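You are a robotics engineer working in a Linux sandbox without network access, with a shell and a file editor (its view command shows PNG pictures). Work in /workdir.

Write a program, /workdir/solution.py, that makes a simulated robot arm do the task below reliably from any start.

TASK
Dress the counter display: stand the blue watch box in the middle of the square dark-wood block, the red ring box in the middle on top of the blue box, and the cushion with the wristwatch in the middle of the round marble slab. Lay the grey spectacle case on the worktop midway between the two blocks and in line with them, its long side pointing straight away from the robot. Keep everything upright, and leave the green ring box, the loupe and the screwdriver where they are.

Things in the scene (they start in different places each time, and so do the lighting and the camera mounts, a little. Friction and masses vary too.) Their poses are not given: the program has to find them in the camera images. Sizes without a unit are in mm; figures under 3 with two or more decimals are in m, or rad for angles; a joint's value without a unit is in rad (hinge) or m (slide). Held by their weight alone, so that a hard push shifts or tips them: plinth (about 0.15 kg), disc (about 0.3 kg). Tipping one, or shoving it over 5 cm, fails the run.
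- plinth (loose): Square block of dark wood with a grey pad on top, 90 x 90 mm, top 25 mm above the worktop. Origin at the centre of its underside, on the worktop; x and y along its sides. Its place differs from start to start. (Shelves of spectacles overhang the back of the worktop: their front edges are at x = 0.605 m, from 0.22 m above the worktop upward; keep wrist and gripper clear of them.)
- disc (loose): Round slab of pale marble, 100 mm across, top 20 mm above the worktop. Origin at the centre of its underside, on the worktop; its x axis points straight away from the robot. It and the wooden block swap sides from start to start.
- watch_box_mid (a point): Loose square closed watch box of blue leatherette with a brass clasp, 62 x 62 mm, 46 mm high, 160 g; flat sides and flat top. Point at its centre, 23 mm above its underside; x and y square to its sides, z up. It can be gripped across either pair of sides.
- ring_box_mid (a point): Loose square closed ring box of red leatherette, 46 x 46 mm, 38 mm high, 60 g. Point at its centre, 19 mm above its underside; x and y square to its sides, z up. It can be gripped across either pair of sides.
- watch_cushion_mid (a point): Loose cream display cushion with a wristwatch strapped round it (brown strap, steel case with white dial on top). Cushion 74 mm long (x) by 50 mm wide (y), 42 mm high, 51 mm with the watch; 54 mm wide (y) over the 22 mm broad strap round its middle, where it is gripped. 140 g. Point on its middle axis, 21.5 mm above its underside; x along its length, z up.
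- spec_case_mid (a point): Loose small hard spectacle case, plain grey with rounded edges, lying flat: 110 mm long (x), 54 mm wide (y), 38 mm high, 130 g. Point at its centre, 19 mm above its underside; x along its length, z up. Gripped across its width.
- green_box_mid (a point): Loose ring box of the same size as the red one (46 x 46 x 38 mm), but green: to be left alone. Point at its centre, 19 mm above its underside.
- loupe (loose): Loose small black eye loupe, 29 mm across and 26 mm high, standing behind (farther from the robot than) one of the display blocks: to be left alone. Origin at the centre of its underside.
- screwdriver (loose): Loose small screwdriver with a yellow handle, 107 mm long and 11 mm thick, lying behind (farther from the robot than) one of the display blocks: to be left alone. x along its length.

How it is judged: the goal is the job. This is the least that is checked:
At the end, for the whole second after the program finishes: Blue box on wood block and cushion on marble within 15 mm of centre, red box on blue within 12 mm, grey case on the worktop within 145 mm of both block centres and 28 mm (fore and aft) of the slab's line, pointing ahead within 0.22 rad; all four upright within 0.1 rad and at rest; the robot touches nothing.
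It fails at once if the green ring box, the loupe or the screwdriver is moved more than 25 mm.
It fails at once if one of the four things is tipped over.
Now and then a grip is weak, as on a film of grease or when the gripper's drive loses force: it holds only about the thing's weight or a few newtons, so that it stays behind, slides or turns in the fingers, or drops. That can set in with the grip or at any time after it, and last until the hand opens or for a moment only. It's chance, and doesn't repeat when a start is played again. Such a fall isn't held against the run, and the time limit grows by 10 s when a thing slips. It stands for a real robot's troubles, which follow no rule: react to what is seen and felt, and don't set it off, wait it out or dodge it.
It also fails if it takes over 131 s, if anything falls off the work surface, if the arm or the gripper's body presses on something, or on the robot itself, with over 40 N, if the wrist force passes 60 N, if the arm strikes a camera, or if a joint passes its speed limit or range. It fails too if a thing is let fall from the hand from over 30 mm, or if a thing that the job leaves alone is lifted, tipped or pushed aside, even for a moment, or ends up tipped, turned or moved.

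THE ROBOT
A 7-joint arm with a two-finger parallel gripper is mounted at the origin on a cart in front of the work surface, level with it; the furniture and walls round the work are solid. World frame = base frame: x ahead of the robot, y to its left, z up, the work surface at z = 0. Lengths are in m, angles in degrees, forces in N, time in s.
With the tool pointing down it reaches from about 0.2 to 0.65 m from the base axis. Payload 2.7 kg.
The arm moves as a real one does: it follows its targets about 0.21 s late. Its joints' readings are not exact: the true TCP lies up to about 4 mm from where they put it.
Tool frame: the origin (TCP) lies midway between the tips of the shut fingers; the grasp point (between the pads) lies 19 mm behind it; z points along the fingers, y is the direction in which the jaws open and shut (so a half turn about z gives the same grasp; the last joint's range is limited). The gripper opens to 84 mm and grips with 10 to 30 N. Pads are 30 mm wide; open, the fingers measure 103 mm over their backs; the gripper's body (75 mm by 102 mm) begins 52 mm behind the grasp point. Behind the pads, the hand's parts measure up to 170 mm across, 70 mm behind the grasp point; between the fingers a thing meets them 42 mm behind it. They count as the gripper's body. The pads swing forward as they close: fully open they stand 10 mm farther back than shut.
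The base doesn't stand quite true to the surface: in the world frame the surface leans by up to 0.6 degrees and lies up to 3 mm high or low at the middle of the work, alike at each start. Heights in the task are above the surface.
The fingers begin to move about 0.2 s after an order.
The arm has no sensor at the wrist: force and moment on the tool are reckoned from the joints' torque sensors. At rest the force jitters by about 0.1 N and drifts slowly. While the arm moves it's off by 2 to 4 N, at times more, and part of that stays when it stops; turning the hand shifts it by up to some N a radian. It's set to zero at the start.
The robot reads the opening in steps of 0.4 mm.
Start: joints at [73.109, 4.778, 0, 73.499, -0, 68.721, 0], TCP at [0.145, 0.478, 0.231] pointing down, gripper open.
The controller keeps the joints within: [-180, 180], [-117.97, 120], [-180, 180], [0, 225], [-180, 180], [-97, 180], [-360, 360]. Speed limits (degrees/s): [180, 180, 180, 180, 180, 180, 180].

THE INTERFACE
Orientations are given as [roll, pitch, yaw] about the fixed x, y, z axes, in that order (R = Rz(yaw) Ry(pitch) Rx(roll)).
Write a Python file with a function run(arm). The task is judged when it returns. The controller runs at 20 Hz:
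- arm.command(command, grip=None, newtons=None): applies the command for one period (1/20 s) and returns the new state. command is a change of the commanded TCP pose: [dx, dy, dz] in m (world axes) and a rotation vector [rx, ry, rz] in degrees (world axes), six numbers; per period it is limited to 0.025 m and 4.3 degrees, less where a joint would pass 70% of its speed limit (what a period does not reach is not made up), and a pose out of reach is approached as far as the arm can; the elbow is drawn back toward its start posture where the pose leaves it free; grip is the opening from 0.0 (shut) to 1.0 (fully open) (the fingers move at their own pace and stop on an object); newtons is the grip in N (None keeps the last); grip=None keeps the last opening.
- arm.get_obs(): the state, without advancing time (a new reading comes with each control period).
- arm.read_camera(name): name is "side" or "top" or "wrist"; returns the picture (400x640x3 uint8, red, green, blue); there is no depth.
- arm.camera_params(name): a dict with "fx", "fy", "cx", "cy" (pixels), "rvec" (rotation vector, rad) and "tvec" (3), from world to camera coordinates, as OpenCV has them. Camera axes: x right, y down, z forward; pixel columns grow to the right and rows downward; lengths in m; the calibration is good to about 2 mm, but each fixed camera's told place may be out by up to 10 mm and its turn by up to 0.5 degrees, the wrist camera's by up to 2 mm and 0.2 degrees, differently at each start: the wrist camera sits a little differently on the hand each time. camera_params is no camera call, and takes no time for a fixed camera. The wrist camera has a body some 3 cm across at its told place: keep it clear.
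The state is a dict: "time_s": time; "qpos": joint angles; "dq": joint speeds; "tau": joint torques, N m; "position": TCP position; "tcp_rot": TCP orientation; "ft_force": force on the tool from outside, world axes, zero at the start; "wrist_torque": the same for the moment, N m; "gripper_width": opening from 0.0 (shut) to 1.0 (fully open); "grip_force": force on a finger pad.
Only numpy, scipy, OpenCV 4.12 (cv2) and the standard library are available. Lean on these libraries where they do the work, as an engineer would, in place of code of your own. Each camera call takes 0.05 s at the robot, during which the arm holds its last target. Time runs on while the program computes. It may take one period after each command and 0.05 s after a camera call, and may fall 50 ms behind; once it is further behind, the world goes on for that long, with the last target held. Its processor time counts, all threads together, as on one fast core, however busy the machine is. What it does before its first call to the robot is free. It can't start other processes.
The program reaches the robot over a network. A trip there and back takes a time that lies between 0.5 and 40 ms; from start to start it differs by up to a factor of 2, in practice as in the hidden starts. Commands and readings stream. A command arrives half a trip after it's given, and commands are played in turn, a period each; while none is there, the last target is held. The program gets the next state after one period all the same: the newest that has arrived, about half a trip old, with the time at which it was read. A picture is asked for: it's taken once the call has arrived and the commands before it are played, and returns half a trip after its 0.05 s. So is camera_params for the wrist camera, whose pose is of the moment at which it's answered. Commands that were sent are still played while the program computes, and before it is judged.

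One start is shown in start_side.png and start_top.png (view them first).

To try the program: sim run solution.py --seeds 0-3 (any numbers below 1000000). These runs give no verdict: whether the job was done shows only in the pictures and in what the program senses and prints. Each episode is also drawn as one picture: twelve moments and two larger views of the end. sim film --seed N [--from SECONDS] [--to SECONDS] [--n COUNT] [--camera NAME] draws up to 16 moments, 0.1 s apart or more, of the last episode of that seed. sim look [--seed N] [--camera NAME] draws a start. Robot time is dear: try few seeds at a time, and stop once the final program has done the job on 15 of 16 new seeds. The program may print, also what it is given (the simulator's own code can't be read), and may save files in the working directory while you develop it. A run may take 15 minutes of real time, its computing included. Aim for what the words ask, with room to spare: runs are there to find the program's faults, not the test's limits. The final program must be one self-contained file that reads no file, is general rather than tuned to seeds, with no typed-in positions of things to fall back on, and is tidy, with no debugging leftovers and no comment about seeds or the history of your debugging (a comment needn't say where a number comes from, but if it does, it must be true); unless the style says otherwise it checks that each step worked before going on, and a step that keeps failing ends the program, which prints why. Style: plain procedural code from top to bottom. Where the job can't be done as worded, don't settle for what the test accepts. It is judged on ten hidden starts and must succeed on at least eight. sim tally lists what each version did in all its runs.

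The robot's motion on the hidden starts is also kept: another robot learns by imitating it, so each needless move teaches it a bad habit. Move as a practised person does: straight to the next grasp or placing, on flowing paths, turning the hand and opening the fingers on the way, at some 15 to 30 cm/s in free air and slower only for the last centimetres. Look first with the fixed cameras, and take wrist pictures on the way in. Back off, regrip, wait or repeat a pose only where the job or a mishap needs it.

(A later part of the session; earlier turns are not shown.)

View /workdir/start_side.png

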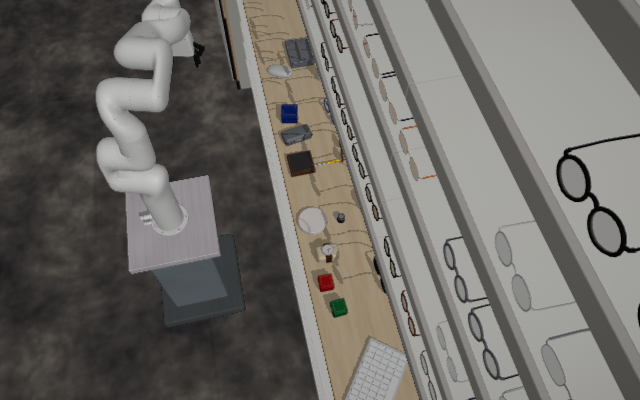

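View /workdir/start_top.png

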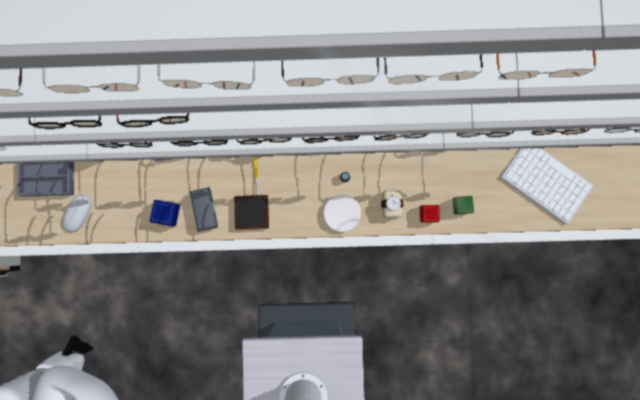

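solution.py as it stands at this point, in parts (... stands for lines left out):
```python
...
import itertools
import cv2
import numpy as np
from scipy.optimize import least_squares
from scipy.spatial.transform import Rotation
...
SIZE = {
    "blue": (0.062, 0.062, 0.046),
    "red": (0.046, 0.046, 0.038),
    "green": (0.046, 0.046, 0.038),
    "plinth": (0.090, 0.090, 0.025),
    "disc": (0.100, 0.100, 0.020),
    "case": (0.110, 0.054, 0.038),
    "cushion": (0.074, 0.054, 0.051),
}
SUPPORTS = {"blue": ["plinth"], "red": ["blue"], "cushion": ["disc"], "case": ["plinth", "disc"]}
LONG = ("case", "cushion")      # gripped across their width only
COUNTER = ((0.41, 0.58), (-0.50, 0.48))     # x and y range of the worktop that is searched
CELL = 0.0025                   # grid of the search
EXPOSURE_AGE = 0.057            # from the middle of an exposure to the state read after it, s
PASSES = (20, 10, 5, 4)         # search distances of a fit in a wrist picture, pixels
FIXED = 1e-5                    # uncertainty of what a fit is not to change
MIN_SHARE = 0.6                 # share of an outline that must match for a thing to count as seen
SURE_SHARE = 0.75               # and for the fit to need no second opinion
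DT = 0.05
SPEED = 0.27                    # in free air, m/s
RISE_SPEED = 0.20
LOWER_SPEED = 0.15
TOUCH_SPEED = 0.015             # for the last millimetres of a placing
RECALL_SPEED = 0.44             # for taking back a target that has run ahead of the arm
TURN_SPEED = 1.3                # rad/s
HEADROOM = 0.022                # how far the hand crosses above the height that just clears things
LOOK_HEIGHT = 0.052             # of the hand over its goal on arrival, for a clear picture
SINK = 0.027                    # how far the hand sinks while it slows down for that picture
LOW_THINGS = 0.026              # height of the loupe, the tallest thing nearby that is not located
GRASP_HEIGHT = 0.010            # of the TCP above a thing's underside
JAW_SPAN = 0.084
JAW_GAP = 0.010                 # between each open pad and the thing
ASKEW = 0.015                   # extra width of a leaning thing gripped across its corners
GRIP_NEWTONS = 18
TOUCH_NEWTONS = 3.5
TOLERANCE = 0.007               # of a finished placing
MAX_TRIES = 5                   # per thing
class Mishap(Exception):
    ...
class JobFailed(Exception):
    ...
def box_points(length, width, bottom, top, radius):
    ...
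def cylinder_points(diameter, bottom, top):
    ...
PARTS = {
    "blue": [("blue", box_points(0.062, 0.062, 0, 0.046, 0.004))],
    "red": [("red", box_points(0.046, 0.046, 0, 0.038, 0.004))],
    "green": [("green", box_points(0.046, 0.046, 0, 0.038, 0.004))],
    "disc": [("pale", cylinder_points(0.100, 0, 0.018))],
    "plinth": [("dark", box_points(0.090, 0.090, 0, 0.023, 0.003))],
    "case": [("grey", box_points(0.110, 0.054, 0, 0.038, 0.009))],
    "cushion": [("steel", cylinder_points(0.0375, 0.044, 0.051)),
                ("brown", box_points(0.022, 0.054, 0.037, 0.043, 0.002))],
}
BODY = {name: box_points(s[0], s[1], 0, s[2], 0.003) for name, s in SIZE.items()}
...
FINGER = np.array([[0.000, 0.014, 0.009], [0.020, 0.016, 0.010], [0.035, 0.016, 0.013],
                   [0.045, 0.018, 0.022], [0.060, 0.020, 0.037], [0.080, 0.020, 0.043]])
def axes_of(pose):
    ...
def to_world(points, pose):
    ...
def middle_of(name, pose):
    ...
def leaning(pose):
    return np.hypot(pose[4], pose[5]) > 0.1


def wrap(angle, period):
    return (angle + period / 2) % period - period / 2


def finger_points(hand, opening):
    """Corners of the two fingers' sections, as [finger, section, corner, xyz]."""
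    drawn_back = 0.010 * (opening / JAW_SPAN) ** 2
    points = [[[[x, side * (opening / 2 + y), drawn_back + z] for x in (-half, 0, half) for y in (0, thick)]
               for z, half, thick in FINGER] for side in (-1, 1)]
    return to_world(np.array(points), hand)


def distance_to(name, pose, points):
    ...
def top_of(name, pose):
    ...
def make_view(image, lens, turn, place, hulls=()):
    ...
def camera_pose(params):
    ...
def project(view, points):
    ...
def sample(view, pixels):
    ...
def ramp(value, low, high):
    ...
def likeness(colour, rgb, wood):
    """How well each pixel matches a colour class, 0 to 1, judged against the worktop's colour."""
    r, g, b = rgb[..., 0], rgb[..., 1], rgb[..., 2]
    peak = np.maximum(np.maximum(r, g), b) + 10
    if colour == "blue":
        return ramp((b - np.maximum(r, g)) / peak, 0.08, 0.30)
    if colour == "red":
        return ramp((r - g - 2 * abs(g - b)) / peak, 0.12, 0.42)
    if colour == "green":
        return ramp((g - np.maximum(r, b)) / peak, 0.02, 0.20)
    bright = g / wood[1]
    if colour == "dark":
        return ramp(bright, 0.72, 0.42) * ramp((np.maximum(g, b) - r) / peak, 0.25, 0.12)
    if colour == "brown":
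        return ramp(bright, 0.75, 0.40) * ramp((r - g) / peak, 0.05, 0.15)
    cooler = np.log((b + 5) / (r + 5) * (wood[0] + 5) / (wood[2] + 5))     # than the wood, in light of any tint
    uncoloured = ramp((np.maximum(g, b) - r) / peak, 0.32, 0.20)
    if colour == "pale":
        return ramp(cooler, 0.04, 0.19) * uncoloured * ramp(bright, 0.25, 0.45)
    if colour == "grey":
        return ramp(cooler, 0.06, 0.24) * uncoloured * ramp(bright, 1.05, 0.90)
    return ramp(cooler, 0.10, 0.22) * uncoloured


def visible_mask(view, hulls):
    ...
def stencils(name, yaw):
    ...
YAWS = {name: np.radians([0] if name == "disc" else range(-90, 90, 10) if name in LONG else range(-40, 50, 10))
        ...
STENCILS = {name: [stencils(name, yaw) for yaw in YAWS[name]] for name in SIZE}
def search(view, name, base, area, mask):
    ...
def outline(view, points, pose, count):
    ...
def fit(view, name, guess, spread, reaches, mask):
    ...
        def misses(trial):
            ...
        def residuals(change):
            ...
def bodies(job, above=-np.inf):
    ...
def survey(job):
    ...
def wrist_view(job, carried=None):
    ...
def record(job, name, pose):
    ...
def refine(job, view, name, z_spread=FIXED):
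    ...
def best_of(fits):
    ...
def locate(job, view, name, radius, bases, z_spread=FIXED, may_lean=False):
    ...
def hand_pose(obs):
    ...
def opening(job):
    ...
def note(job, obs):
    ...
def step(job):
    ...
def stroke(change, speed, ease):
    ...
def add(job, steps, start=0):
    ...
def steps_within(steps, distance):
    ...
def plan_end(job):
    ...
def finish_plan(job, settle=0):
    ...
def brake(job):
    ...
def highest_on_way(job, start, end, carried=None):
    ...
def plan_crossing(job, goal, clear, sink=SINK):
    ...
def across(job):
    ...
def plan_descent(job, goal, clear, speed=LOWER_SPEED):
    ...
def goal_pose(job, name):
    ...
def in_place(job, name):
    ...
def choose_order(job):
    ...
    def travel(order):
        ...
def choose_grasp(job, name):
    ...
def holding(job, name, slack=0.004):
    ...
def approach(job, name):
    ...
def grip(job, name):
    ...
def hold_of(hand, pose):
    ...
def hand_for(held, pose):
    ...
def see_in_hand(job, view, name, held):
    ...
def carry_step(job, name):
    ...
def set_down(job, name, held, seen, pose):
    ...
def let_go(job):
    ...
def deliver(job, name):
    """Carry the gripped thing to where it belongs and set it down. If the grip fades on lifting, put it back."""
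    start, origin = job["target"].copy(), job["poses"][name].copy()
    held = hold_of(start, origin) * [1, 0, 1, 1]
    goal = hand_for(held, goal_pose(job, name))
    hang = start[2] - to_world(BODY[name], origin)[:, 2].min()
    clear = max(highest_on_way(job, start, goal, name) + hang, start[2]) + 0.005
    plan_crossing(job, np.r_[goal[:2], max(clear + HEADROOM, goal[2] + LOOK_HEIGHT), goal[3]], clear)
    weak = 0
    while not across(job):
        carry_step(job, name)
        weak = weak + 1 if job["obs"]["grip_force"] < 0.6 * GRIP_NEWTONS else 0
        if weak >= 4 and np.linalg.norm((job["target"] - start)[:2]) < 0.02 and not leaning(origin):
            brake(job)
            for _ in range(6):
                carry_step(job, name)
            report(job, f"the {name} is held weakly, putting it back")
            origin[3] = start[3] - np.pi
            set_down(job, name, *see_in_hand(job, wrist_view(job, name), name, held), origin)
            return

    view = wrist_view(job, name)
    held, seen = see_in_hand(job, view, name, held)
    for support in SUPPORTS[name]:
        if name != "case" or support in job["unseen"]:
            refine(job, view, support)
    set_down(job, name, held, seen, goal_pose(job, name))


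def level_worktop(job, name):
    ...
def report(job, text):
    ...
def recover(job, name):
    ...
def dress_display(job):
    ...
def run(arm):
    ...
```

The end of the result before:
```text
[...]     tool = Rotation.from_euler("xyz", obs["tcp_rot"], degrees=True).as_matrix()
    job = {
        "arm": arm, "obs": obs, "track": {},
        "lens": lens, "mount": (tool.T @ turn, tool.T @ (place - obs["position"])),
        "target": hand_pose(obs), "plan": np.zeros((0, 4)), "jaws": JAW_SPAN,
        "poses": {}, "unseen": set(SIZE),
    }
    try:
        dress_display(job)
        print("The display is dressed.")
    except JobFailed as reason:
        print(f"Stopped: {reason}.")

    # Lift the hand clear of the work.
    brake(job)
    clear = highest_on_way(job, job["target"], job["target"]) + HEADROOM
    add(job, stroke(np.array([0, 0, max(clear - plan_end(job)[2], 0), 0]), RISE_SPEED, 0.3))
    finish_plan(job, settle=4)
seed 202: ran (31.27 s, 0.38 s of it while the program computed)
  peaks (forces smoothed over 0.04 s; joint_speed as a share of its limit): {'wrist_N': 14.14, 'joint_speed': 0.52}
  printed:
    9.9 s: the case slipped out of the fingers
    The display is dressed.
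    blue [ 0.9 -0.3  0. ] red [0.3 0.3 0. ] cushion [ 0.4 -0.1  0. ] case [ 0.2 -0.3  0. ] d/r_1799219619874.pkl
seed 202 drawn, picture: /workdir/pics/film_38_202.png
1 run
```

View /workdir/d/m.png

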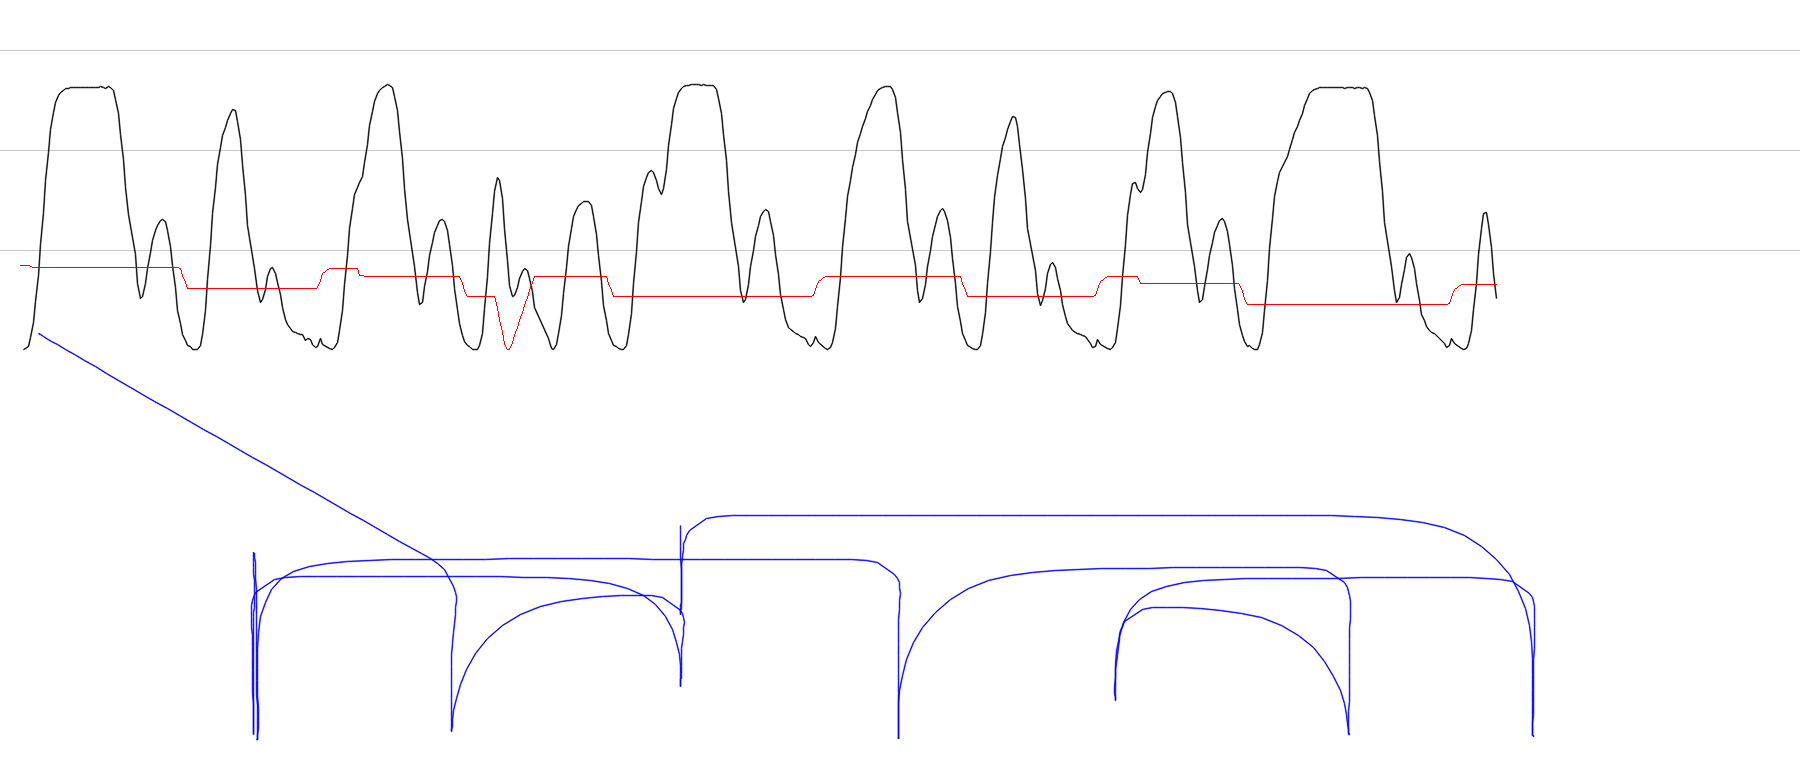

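```bash
cd /workdir; python3 - <<'E'
s=open('solution.py').read()
def rep(a,b,n=1):
    global s
    assert s.count(a)==n,(a,s.count(a))
    s=s.replace(a,b)
rep('0.6 * GRIP_NEWTONS','0.7 * GRIP_NEWTONS')
rep('def finger_points(hand, opening):','def finger_points(hand, jaws):')
rep('(opening / JAW_SPAN) ** 2','(jaws / JAW_SPAN) ** 2')
rep('side * (opening / 2 + y)','side * (jaws / 2 + y)')
rep('''    return ramp(cooler, 0.10, 0.22) * uncoloured''','''    return ramp(cooler, 0.10, 0.22) * uncoloured     # steel''')
open('solution.py','w').write(s)
E
sed -n 318,422p solution.py; sim run solution.py --seeds 1000-1007 | grep -v printed
```

```text
    view = make_view(job["arm"].read_camera("top"), params, *camera_pose(params))
    for name in SIZE:
        mask = visible_mask(view, bodies(job))
        pose, score = search(view, name, 0.0, COUNTER, mask)
        if score < 0.25:
            raise JobFailed(f"cannot find the {name} in the top picture")
        job["poses"][name] = fit(view, name, pose, [0.01, 0.01, FIXED, 0.2, FIXED, FIXED], (3, 2), mask)[0]


def wrist_view(job, carried=None):
    """Take a wrist picture. The hand may be moving, so its pose is interpolated to the moment of exposure."""
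    image = job["arm"].read_camera("wrist")
    note(job, job["arm"].get_obs())
    haze = np.percentile(image[::4, ::4].reshape(-1, 3), 1, axis=0)     # the fingers are black
    image = cv2.subtract(image, (*haze, 0))
    times = sorted(job["track"])[-3:]
    track = np.array([job["track"][t] for t in times])
    hand = np.polyfit(np.array(times) - (times[-1] - EXPOSURE_AGE), track, len(times) - 1)[-1]
    tool = Rotation.from_euler("xyz", [np.pi, 0, hand[3]]).as_matrix()
    fingers = [finger[k:k + 2] for finger in finger_points(hand, opening(job)) for k in range(len(FINGER) - 1)]
    load = [to_world(BODY[carried], hand - [0, 0, GRASP_HEIGHT, 0])] if carried else []
    view = make_view(image, job["lens"], tool @ job["mount"][0], hand[:3] + tool @ job["mount"][1],
                     fingers + load + bodies(job))
    return {**view, "hand": hand, "fingers": fingers}


def record(job, name, pose):
    """Keep a pose seen by the wrist camera. Things seen only from the top share its correction."""
    if name in job["unseen"]:
        shift = pose[:2] - job["poses"][name][:2]
        job["unseen"].remove(name)
        for other in job["unseen"]:
            job["poses"][other][:2] += shift
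    job["poses"][name] = pose


def refine(job, view, name, z_spread=FIXED):
    """Update the pose of a thing that is about where it is believed to be. False if it is not seen there.

    Height shows only in the outline's size, which blur falsifies: free it for still pictures only.
    """
    guess = job["poses"][name]
    mask = visible_mask(view, view["fingers"] + bodies(job, above=guess[2] + 0.012))
    pose, share = fit(view, name, guess, [0.006, 0.006, z_spread, 0.1, FIXED, FIXED], PASSES, mask)
    if share >= MIN_SHARE:
        record(job, name, pose)
    return share >= MIN_SHARE


def best_of(fits):
    return max(fits, key=lambda result: result[1])


def locate(job, view, name, radius, bases, z_spread=FIXED, may_lean=False):
    """Search for a thing within `radius` of its believed place, at the heights `bases`. Returns the matching share."""
    mask = visible_mask(view, view["fingers"])
    area = job["poses"][name][:2, None] + [-radius, radius]
    pose, share = best_of(fit(view, name, search(view, name, base, area, mask)[0],
                              [0.01, 0.01, z_spread, 0.2, FIXED, FIXED], PASSES, mask) for base in bases)
    if may_lean and share < 0.9:
        fits = [(pose, share + 0.05)]
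        for lean in ((0, 0), (0.35, 0), (-0.35, 0), (0, 0.35), (0, -0.35)):
            guess = np.r_[pose[:4], lean]
            guess[:3] += middle_of(name, pose) - middle_of(name, guess)
            fits.append(fit(view, name, guess, [0.01, 0.01, 0.005, 0.2, 0.1, 0.1], PASSES, mask))
        pose, share = best_of(fits)
    if share >= MIN_SHARE:
        record(job, name, pose)
    return share


# ---------------------------------------------------------------- motion
# job["plan"] holds the hand's coming steps, one row a period. Smooth strokes are added
# into it, overlapping in time, so that lifting, crossing and lowering flow into each other.

def hand_pose(obs):
    return np.r_[obs["position"], np.radians(obs["tcp_rot"][2]) % (2 * np.pi)]


def opening(job):
    return job["obs"]["gripper_width"] * JAW_SPAN


def note(job, obs):
    job["obs"] = obs
    job["track"][obs["time_s"]] = hand_pose(obs)


def step(job):
    """Play the plan's next row, or hold still if there is none."""
    move = job["plan"][0] if len(job["plan"]) else np.zeros(4)
    job["plan"] = job["plan"][1:]
    job["target"] = job["target"] + move
    note(job, job["arm"].command([*move[:3], 0, 0, np.degrees(move[3])],
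                                 grip=min(1.0, job["jaws"] / JAW_SPAN), newtons=GRIP_NEWTONS))


def stroke(change, speed, ease):
    """Steps for a change of the hand's pose at a given top speed, eased in and out over `ease` seconds."""
    seconds = max(np.linalg.norm(change[:3]) / speed, abs(change[3]) / TURN_SPEED, DT)
    pace = np.convolve(np.ones(int(np.ceil(seconds / DT))), np.sin(np.linspace(0, np.pi, round(ease / DT) + 2)[1:-1]))
    return np.outer(pace / pace.sum(), change)


def add(job, steps, start=0):
seed 1000: ran (28.24 s, 0.24 s of it while the program computed)
  peaks (forces smoothed over 0.04 s; joint_speed as a share of its limit): {'wrist_N': 12.57, 'joint_speed': 0.5}
    The display is dressed.
seed 1001: ran (27.85 s, 0.23 s of it while the program computed)
  peaks (forces smoothed over 0.04 s; joint_speed as a share of its limit): {'wrist_N': 11.74, 'joint_speed': 0.56}
    The display is dressed.
seed 1002: ran (28.78 s, 0.24 s of it while the program computed)
  peaks (forces smoothed over 0.04 s; joint_speed as a share of its limit): {'wrist_N': 11.45, 'joint_speed': 0.51}
    The display is dressed.
seed 1003: ran (27.48 s, 0.24 s of it while the program computed)
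  peaks (forces smoothed over 0.04 s; joint_speed as a share of its limit): {'wrist_N': 12.55, 'joint_speed': 0.56}
    The display is dressed.
seed 1004: ran (30.37 s, 0.18 s of it while the program computed)
  peaks (forces smoothed over 0.04 s; joint_speed as a share of its limit): {'wrist_N': 12.92, 'joint_speed': 0.56}
    The display is dressed.
seed 1005: ran (30.03 s, 0.24 s of it while the program computed)
  peaks (forces smoothed over 0.04 s; joint_speed as a share of its limit): {'wrist_N': 12.5, 'joint_speed': 0.56}
    The display is dressed.
seed 1006: ran (28.74 s, 0.39 s of it while the program computed)
  peaks (forces smoothed over 0.04 s; joint_speed as a share of its limit): {'wrist_N': 13.42, 'joint_speed': 0.54}
    The display is dressed.
seed 1007: ran (29.15 s, 0.21 s of it while the program computed)
  peaks (forces smoothed over 0.04 s; joint_speed as a share of its limit): {'wrist_N': 10.82, 'joint_speed': 0.56}
    The display is dressed.
seed 1000 drawn, picture: /workdir/pics/film_46_1000.png
seed 1001 drawn, picture: /workdir/pics/film_46_1001.png
seed 1002 drawn, picture: /workdir/pics/film_46_1002.png
seed 1003 drawn, picture: /workdir/pics/film_46_1003.png
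seed 1004 drawn, picture: /workdir/pics/film_46_1004.png
seed 1005 drawn, picture: /workdir/pics/film_46_1005.png
seed 1006 drawn, picture: /workdir/pics/film_46_1006.png
seed 1007 drawn, picture: /workdir/pics/film_46_1007.png
8 run
```

```bash
cd /workdir; sim run solution.py --seeds 1008-1015 | grep -v "printed\|drawn"; sim tally | tail -4; python3 - <<'E'
import cv2,glob,numpy as np
T=[]
for s in range(1000,1016):
    im=cv2.imread(glob.glob(f'pics/film_*_{s}.png')[0])[675:]
    t=np.hstack([cv2.resize(im[:300,60:540],(400,250)),cv2.resize(im[150:300,720:1080],(560,250))]);cv2.putText(t,str(s),(5,22),0,.7,(0,0,255),2);T.append(t)
cv2.imwrite('d/m.png',np.vstack([np.hstack(T[i:i+2]) for i in range(0,16,2)]))
E
```

View /workdir/d/m.png

```text
seed 1008: ran (29.3 s, 0.16 s of it while the program computed)
  peaks (forces smoothed over 0.04 s; joint_speed as a share of its limit): {'wrist_N': 12.12, 'joint_speed': 0.49}
    The display is dressed.
seed 1009: ran (28.05 s, 0.16 s of it while the program computed)
  peaks (forces smoothed over 0.04 s; joint_speed as a share of its limit): {'wrist_N': 12.66, 'joint_speed': 0.54}
    The display is dressed.
seed 1010: ran (28.42 s, 0.13 s of it while the program computed)
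  peaks (forces smoothed over 0.04 s; joint_speed as a share of its limit): {'wrist_N': 13.64, 'joint_speed': 0.55}
    The display is dressed.
seed 1011: ran (26.27 s, 0.16 s of it while the program computed)
  peaks (forces smoothed over 0.04 s; joint_speed as a share of its limit): {'wrist_N': 11.8, 'joint_speed': 0.52}
    The display is dressed.
seed 1012: ran (27.67 s, 0.28 s of it while the program computed)
  peaks (forces smoothed over 0.04 s; joint_speed as a share of its limit): {'wrist_N': 12.11, 'joint_speed': 0.54}
    The display is dressed.
seed 1013: ran (31.47 s, 0.33 s of it while the program computed)
  peaks (forces smoothed over 0.04 s; joint_speed as a share of its limit): {'wrist_N': 10.64, 'joint_speed': 0.54}
    16.6 s: the cushion slipped out of the fingers
    The display is dressed.
seed 1014: ran (29.98 s, 0.25 s of it while the program computed)
  peaks (forces smoothed over 0.04 s; joint_speed as a share of its limit): {'wrist_N': 13.04, 'joint_speed': 0.51}
    The display is dressed.
seed 1015: ran (28.51 s, 0.23 s of it while the program computed)
  peaks (forces smoothed over 0.04 s; joint_speed as a share of its limit): {'wrist_N': 13.62, 'joint_speed': 0.54}
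    The display is dressed.
8 run
version 10, st.py: 1 runs, on seeds 6; peak wrist force 4 N, highest fall 0 mm, largest shift of a thing to be left alone 0 mm
version 11, st.py: 1 runs, on seeds 6; peak wrist force 12 N, highest fall 5 mm, largest shift of a thing to be left alone 4 mm
version 12, dev.py: 1 runs, on seeds 202; peak wrist force 14 N, highest fall 0 mm, largest shift of a thing to be left alone 0 mm
version 13, solution.py as it stands: 16 runs, on seeds 1000-1015; peak wrist force 14 N, highest fall 0 mm, largest shift of a thing to be left alone 0 mm
```

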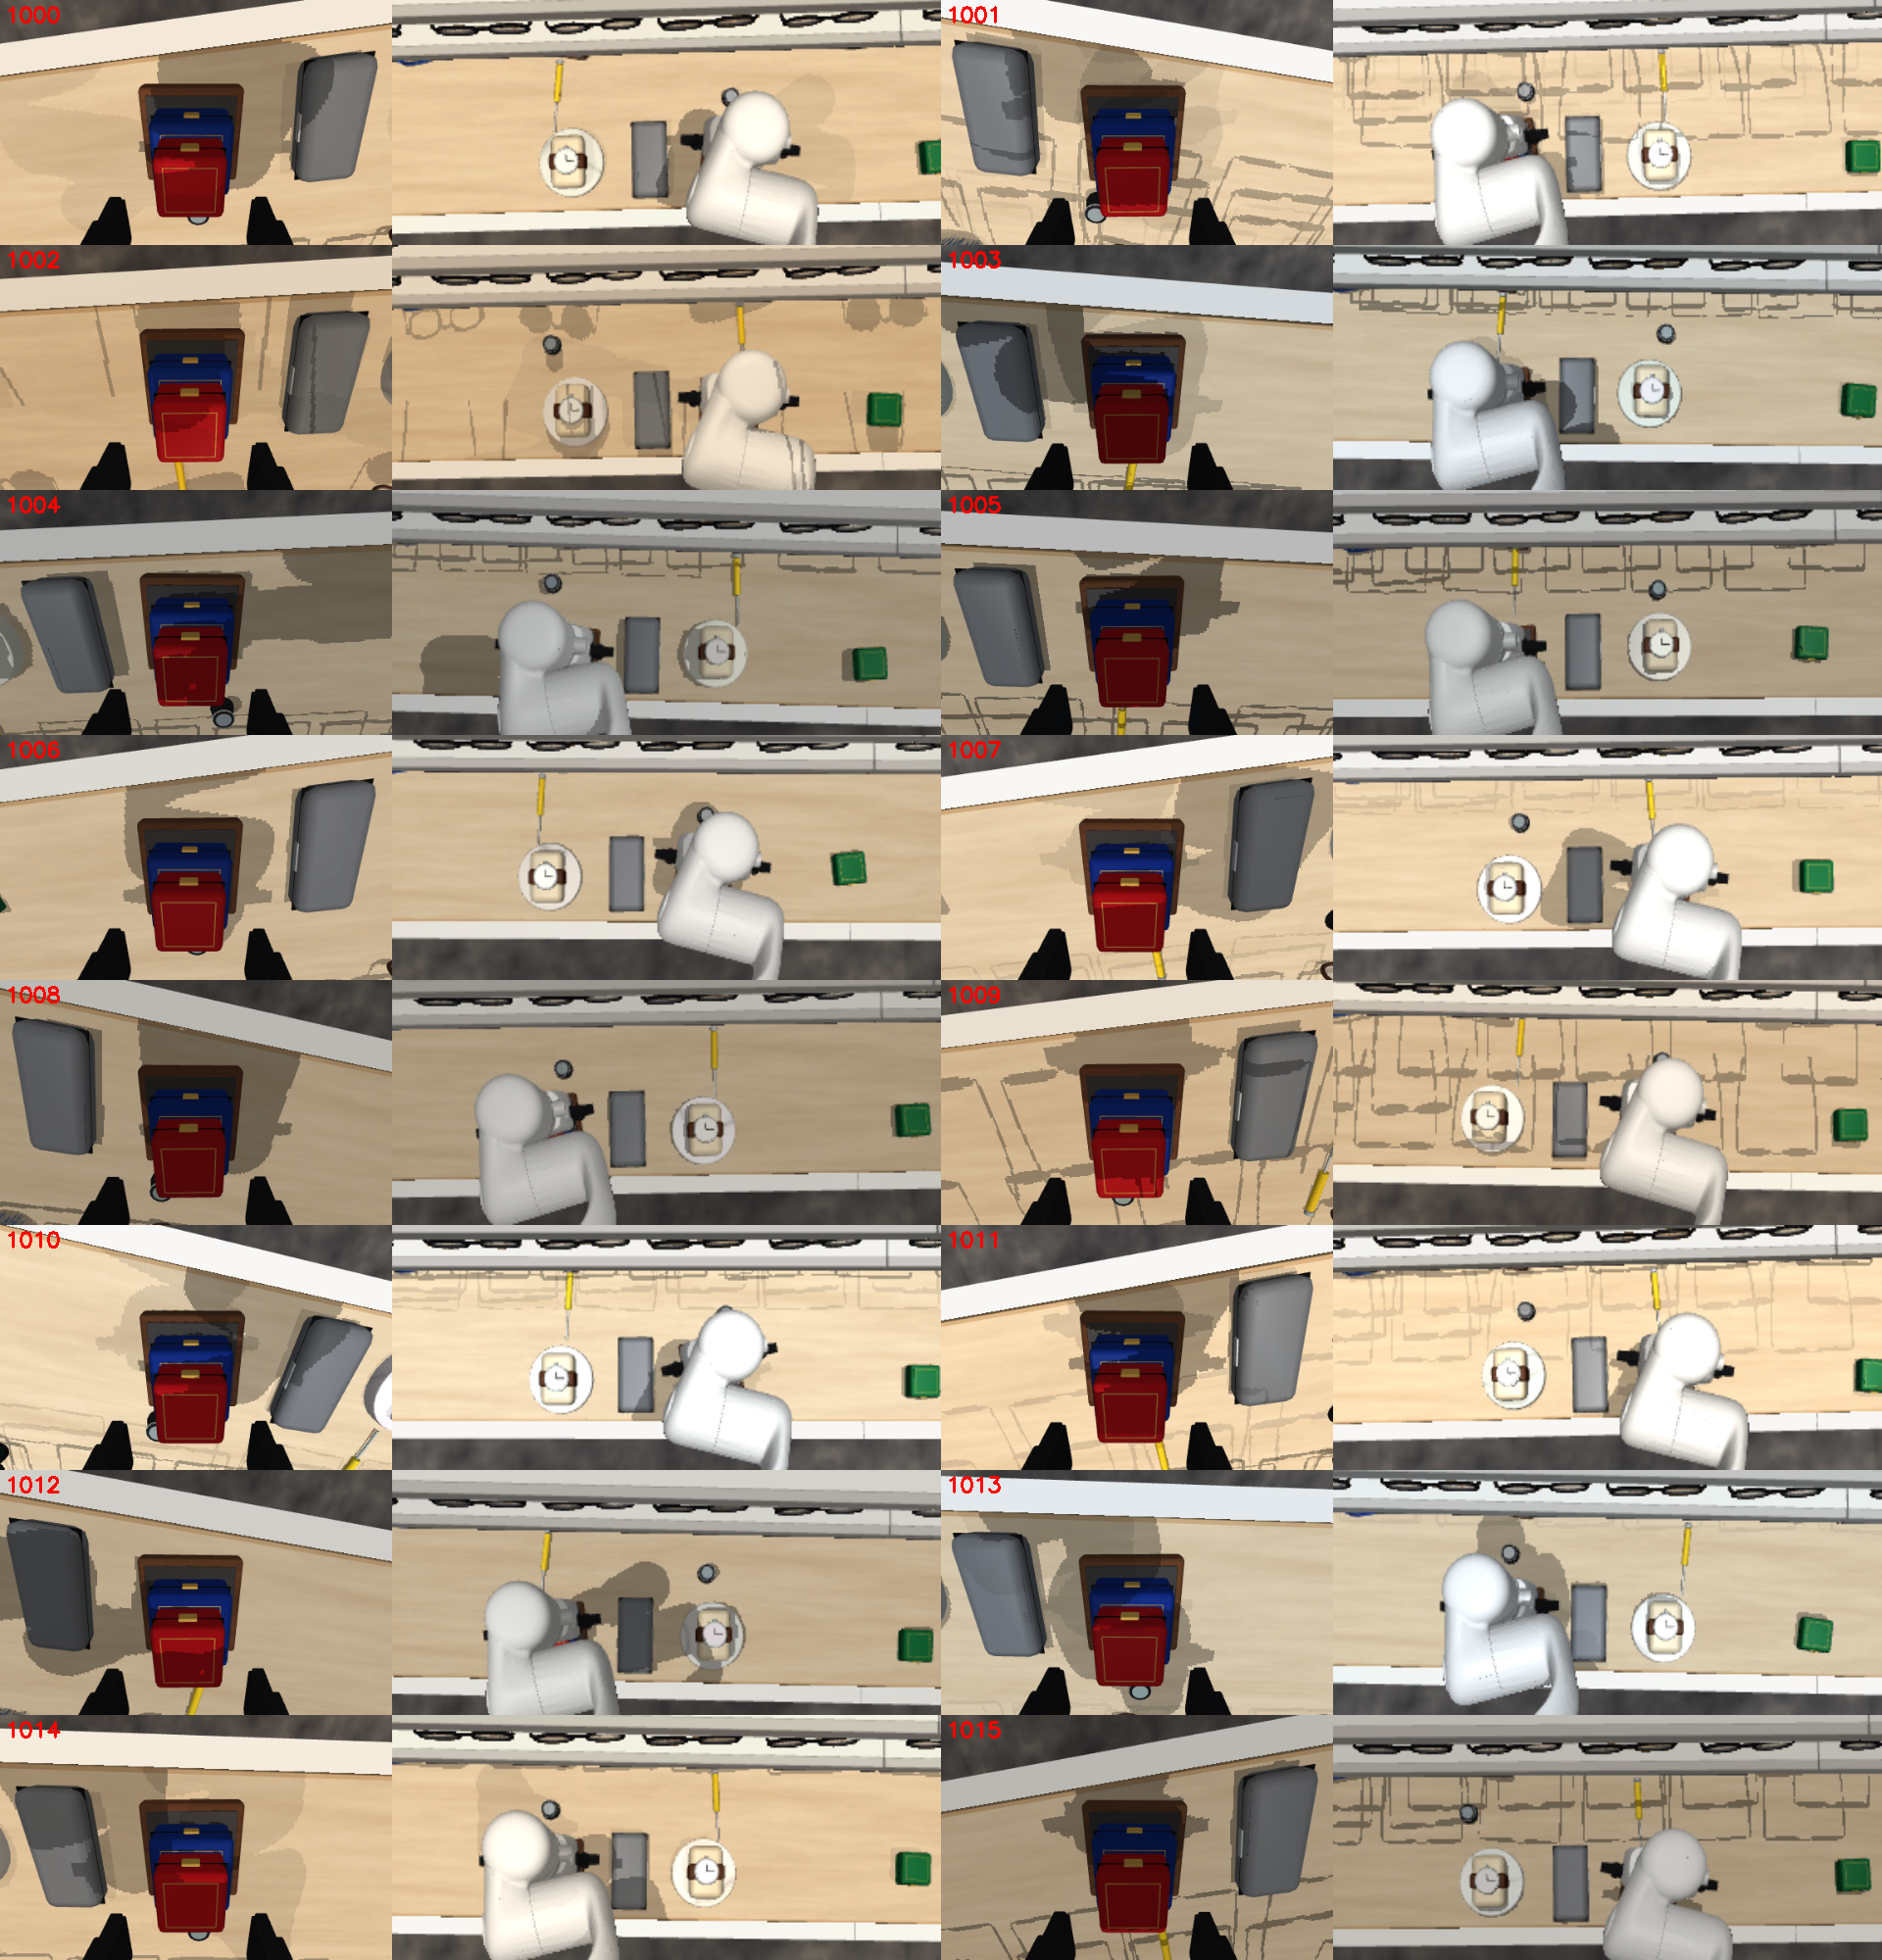

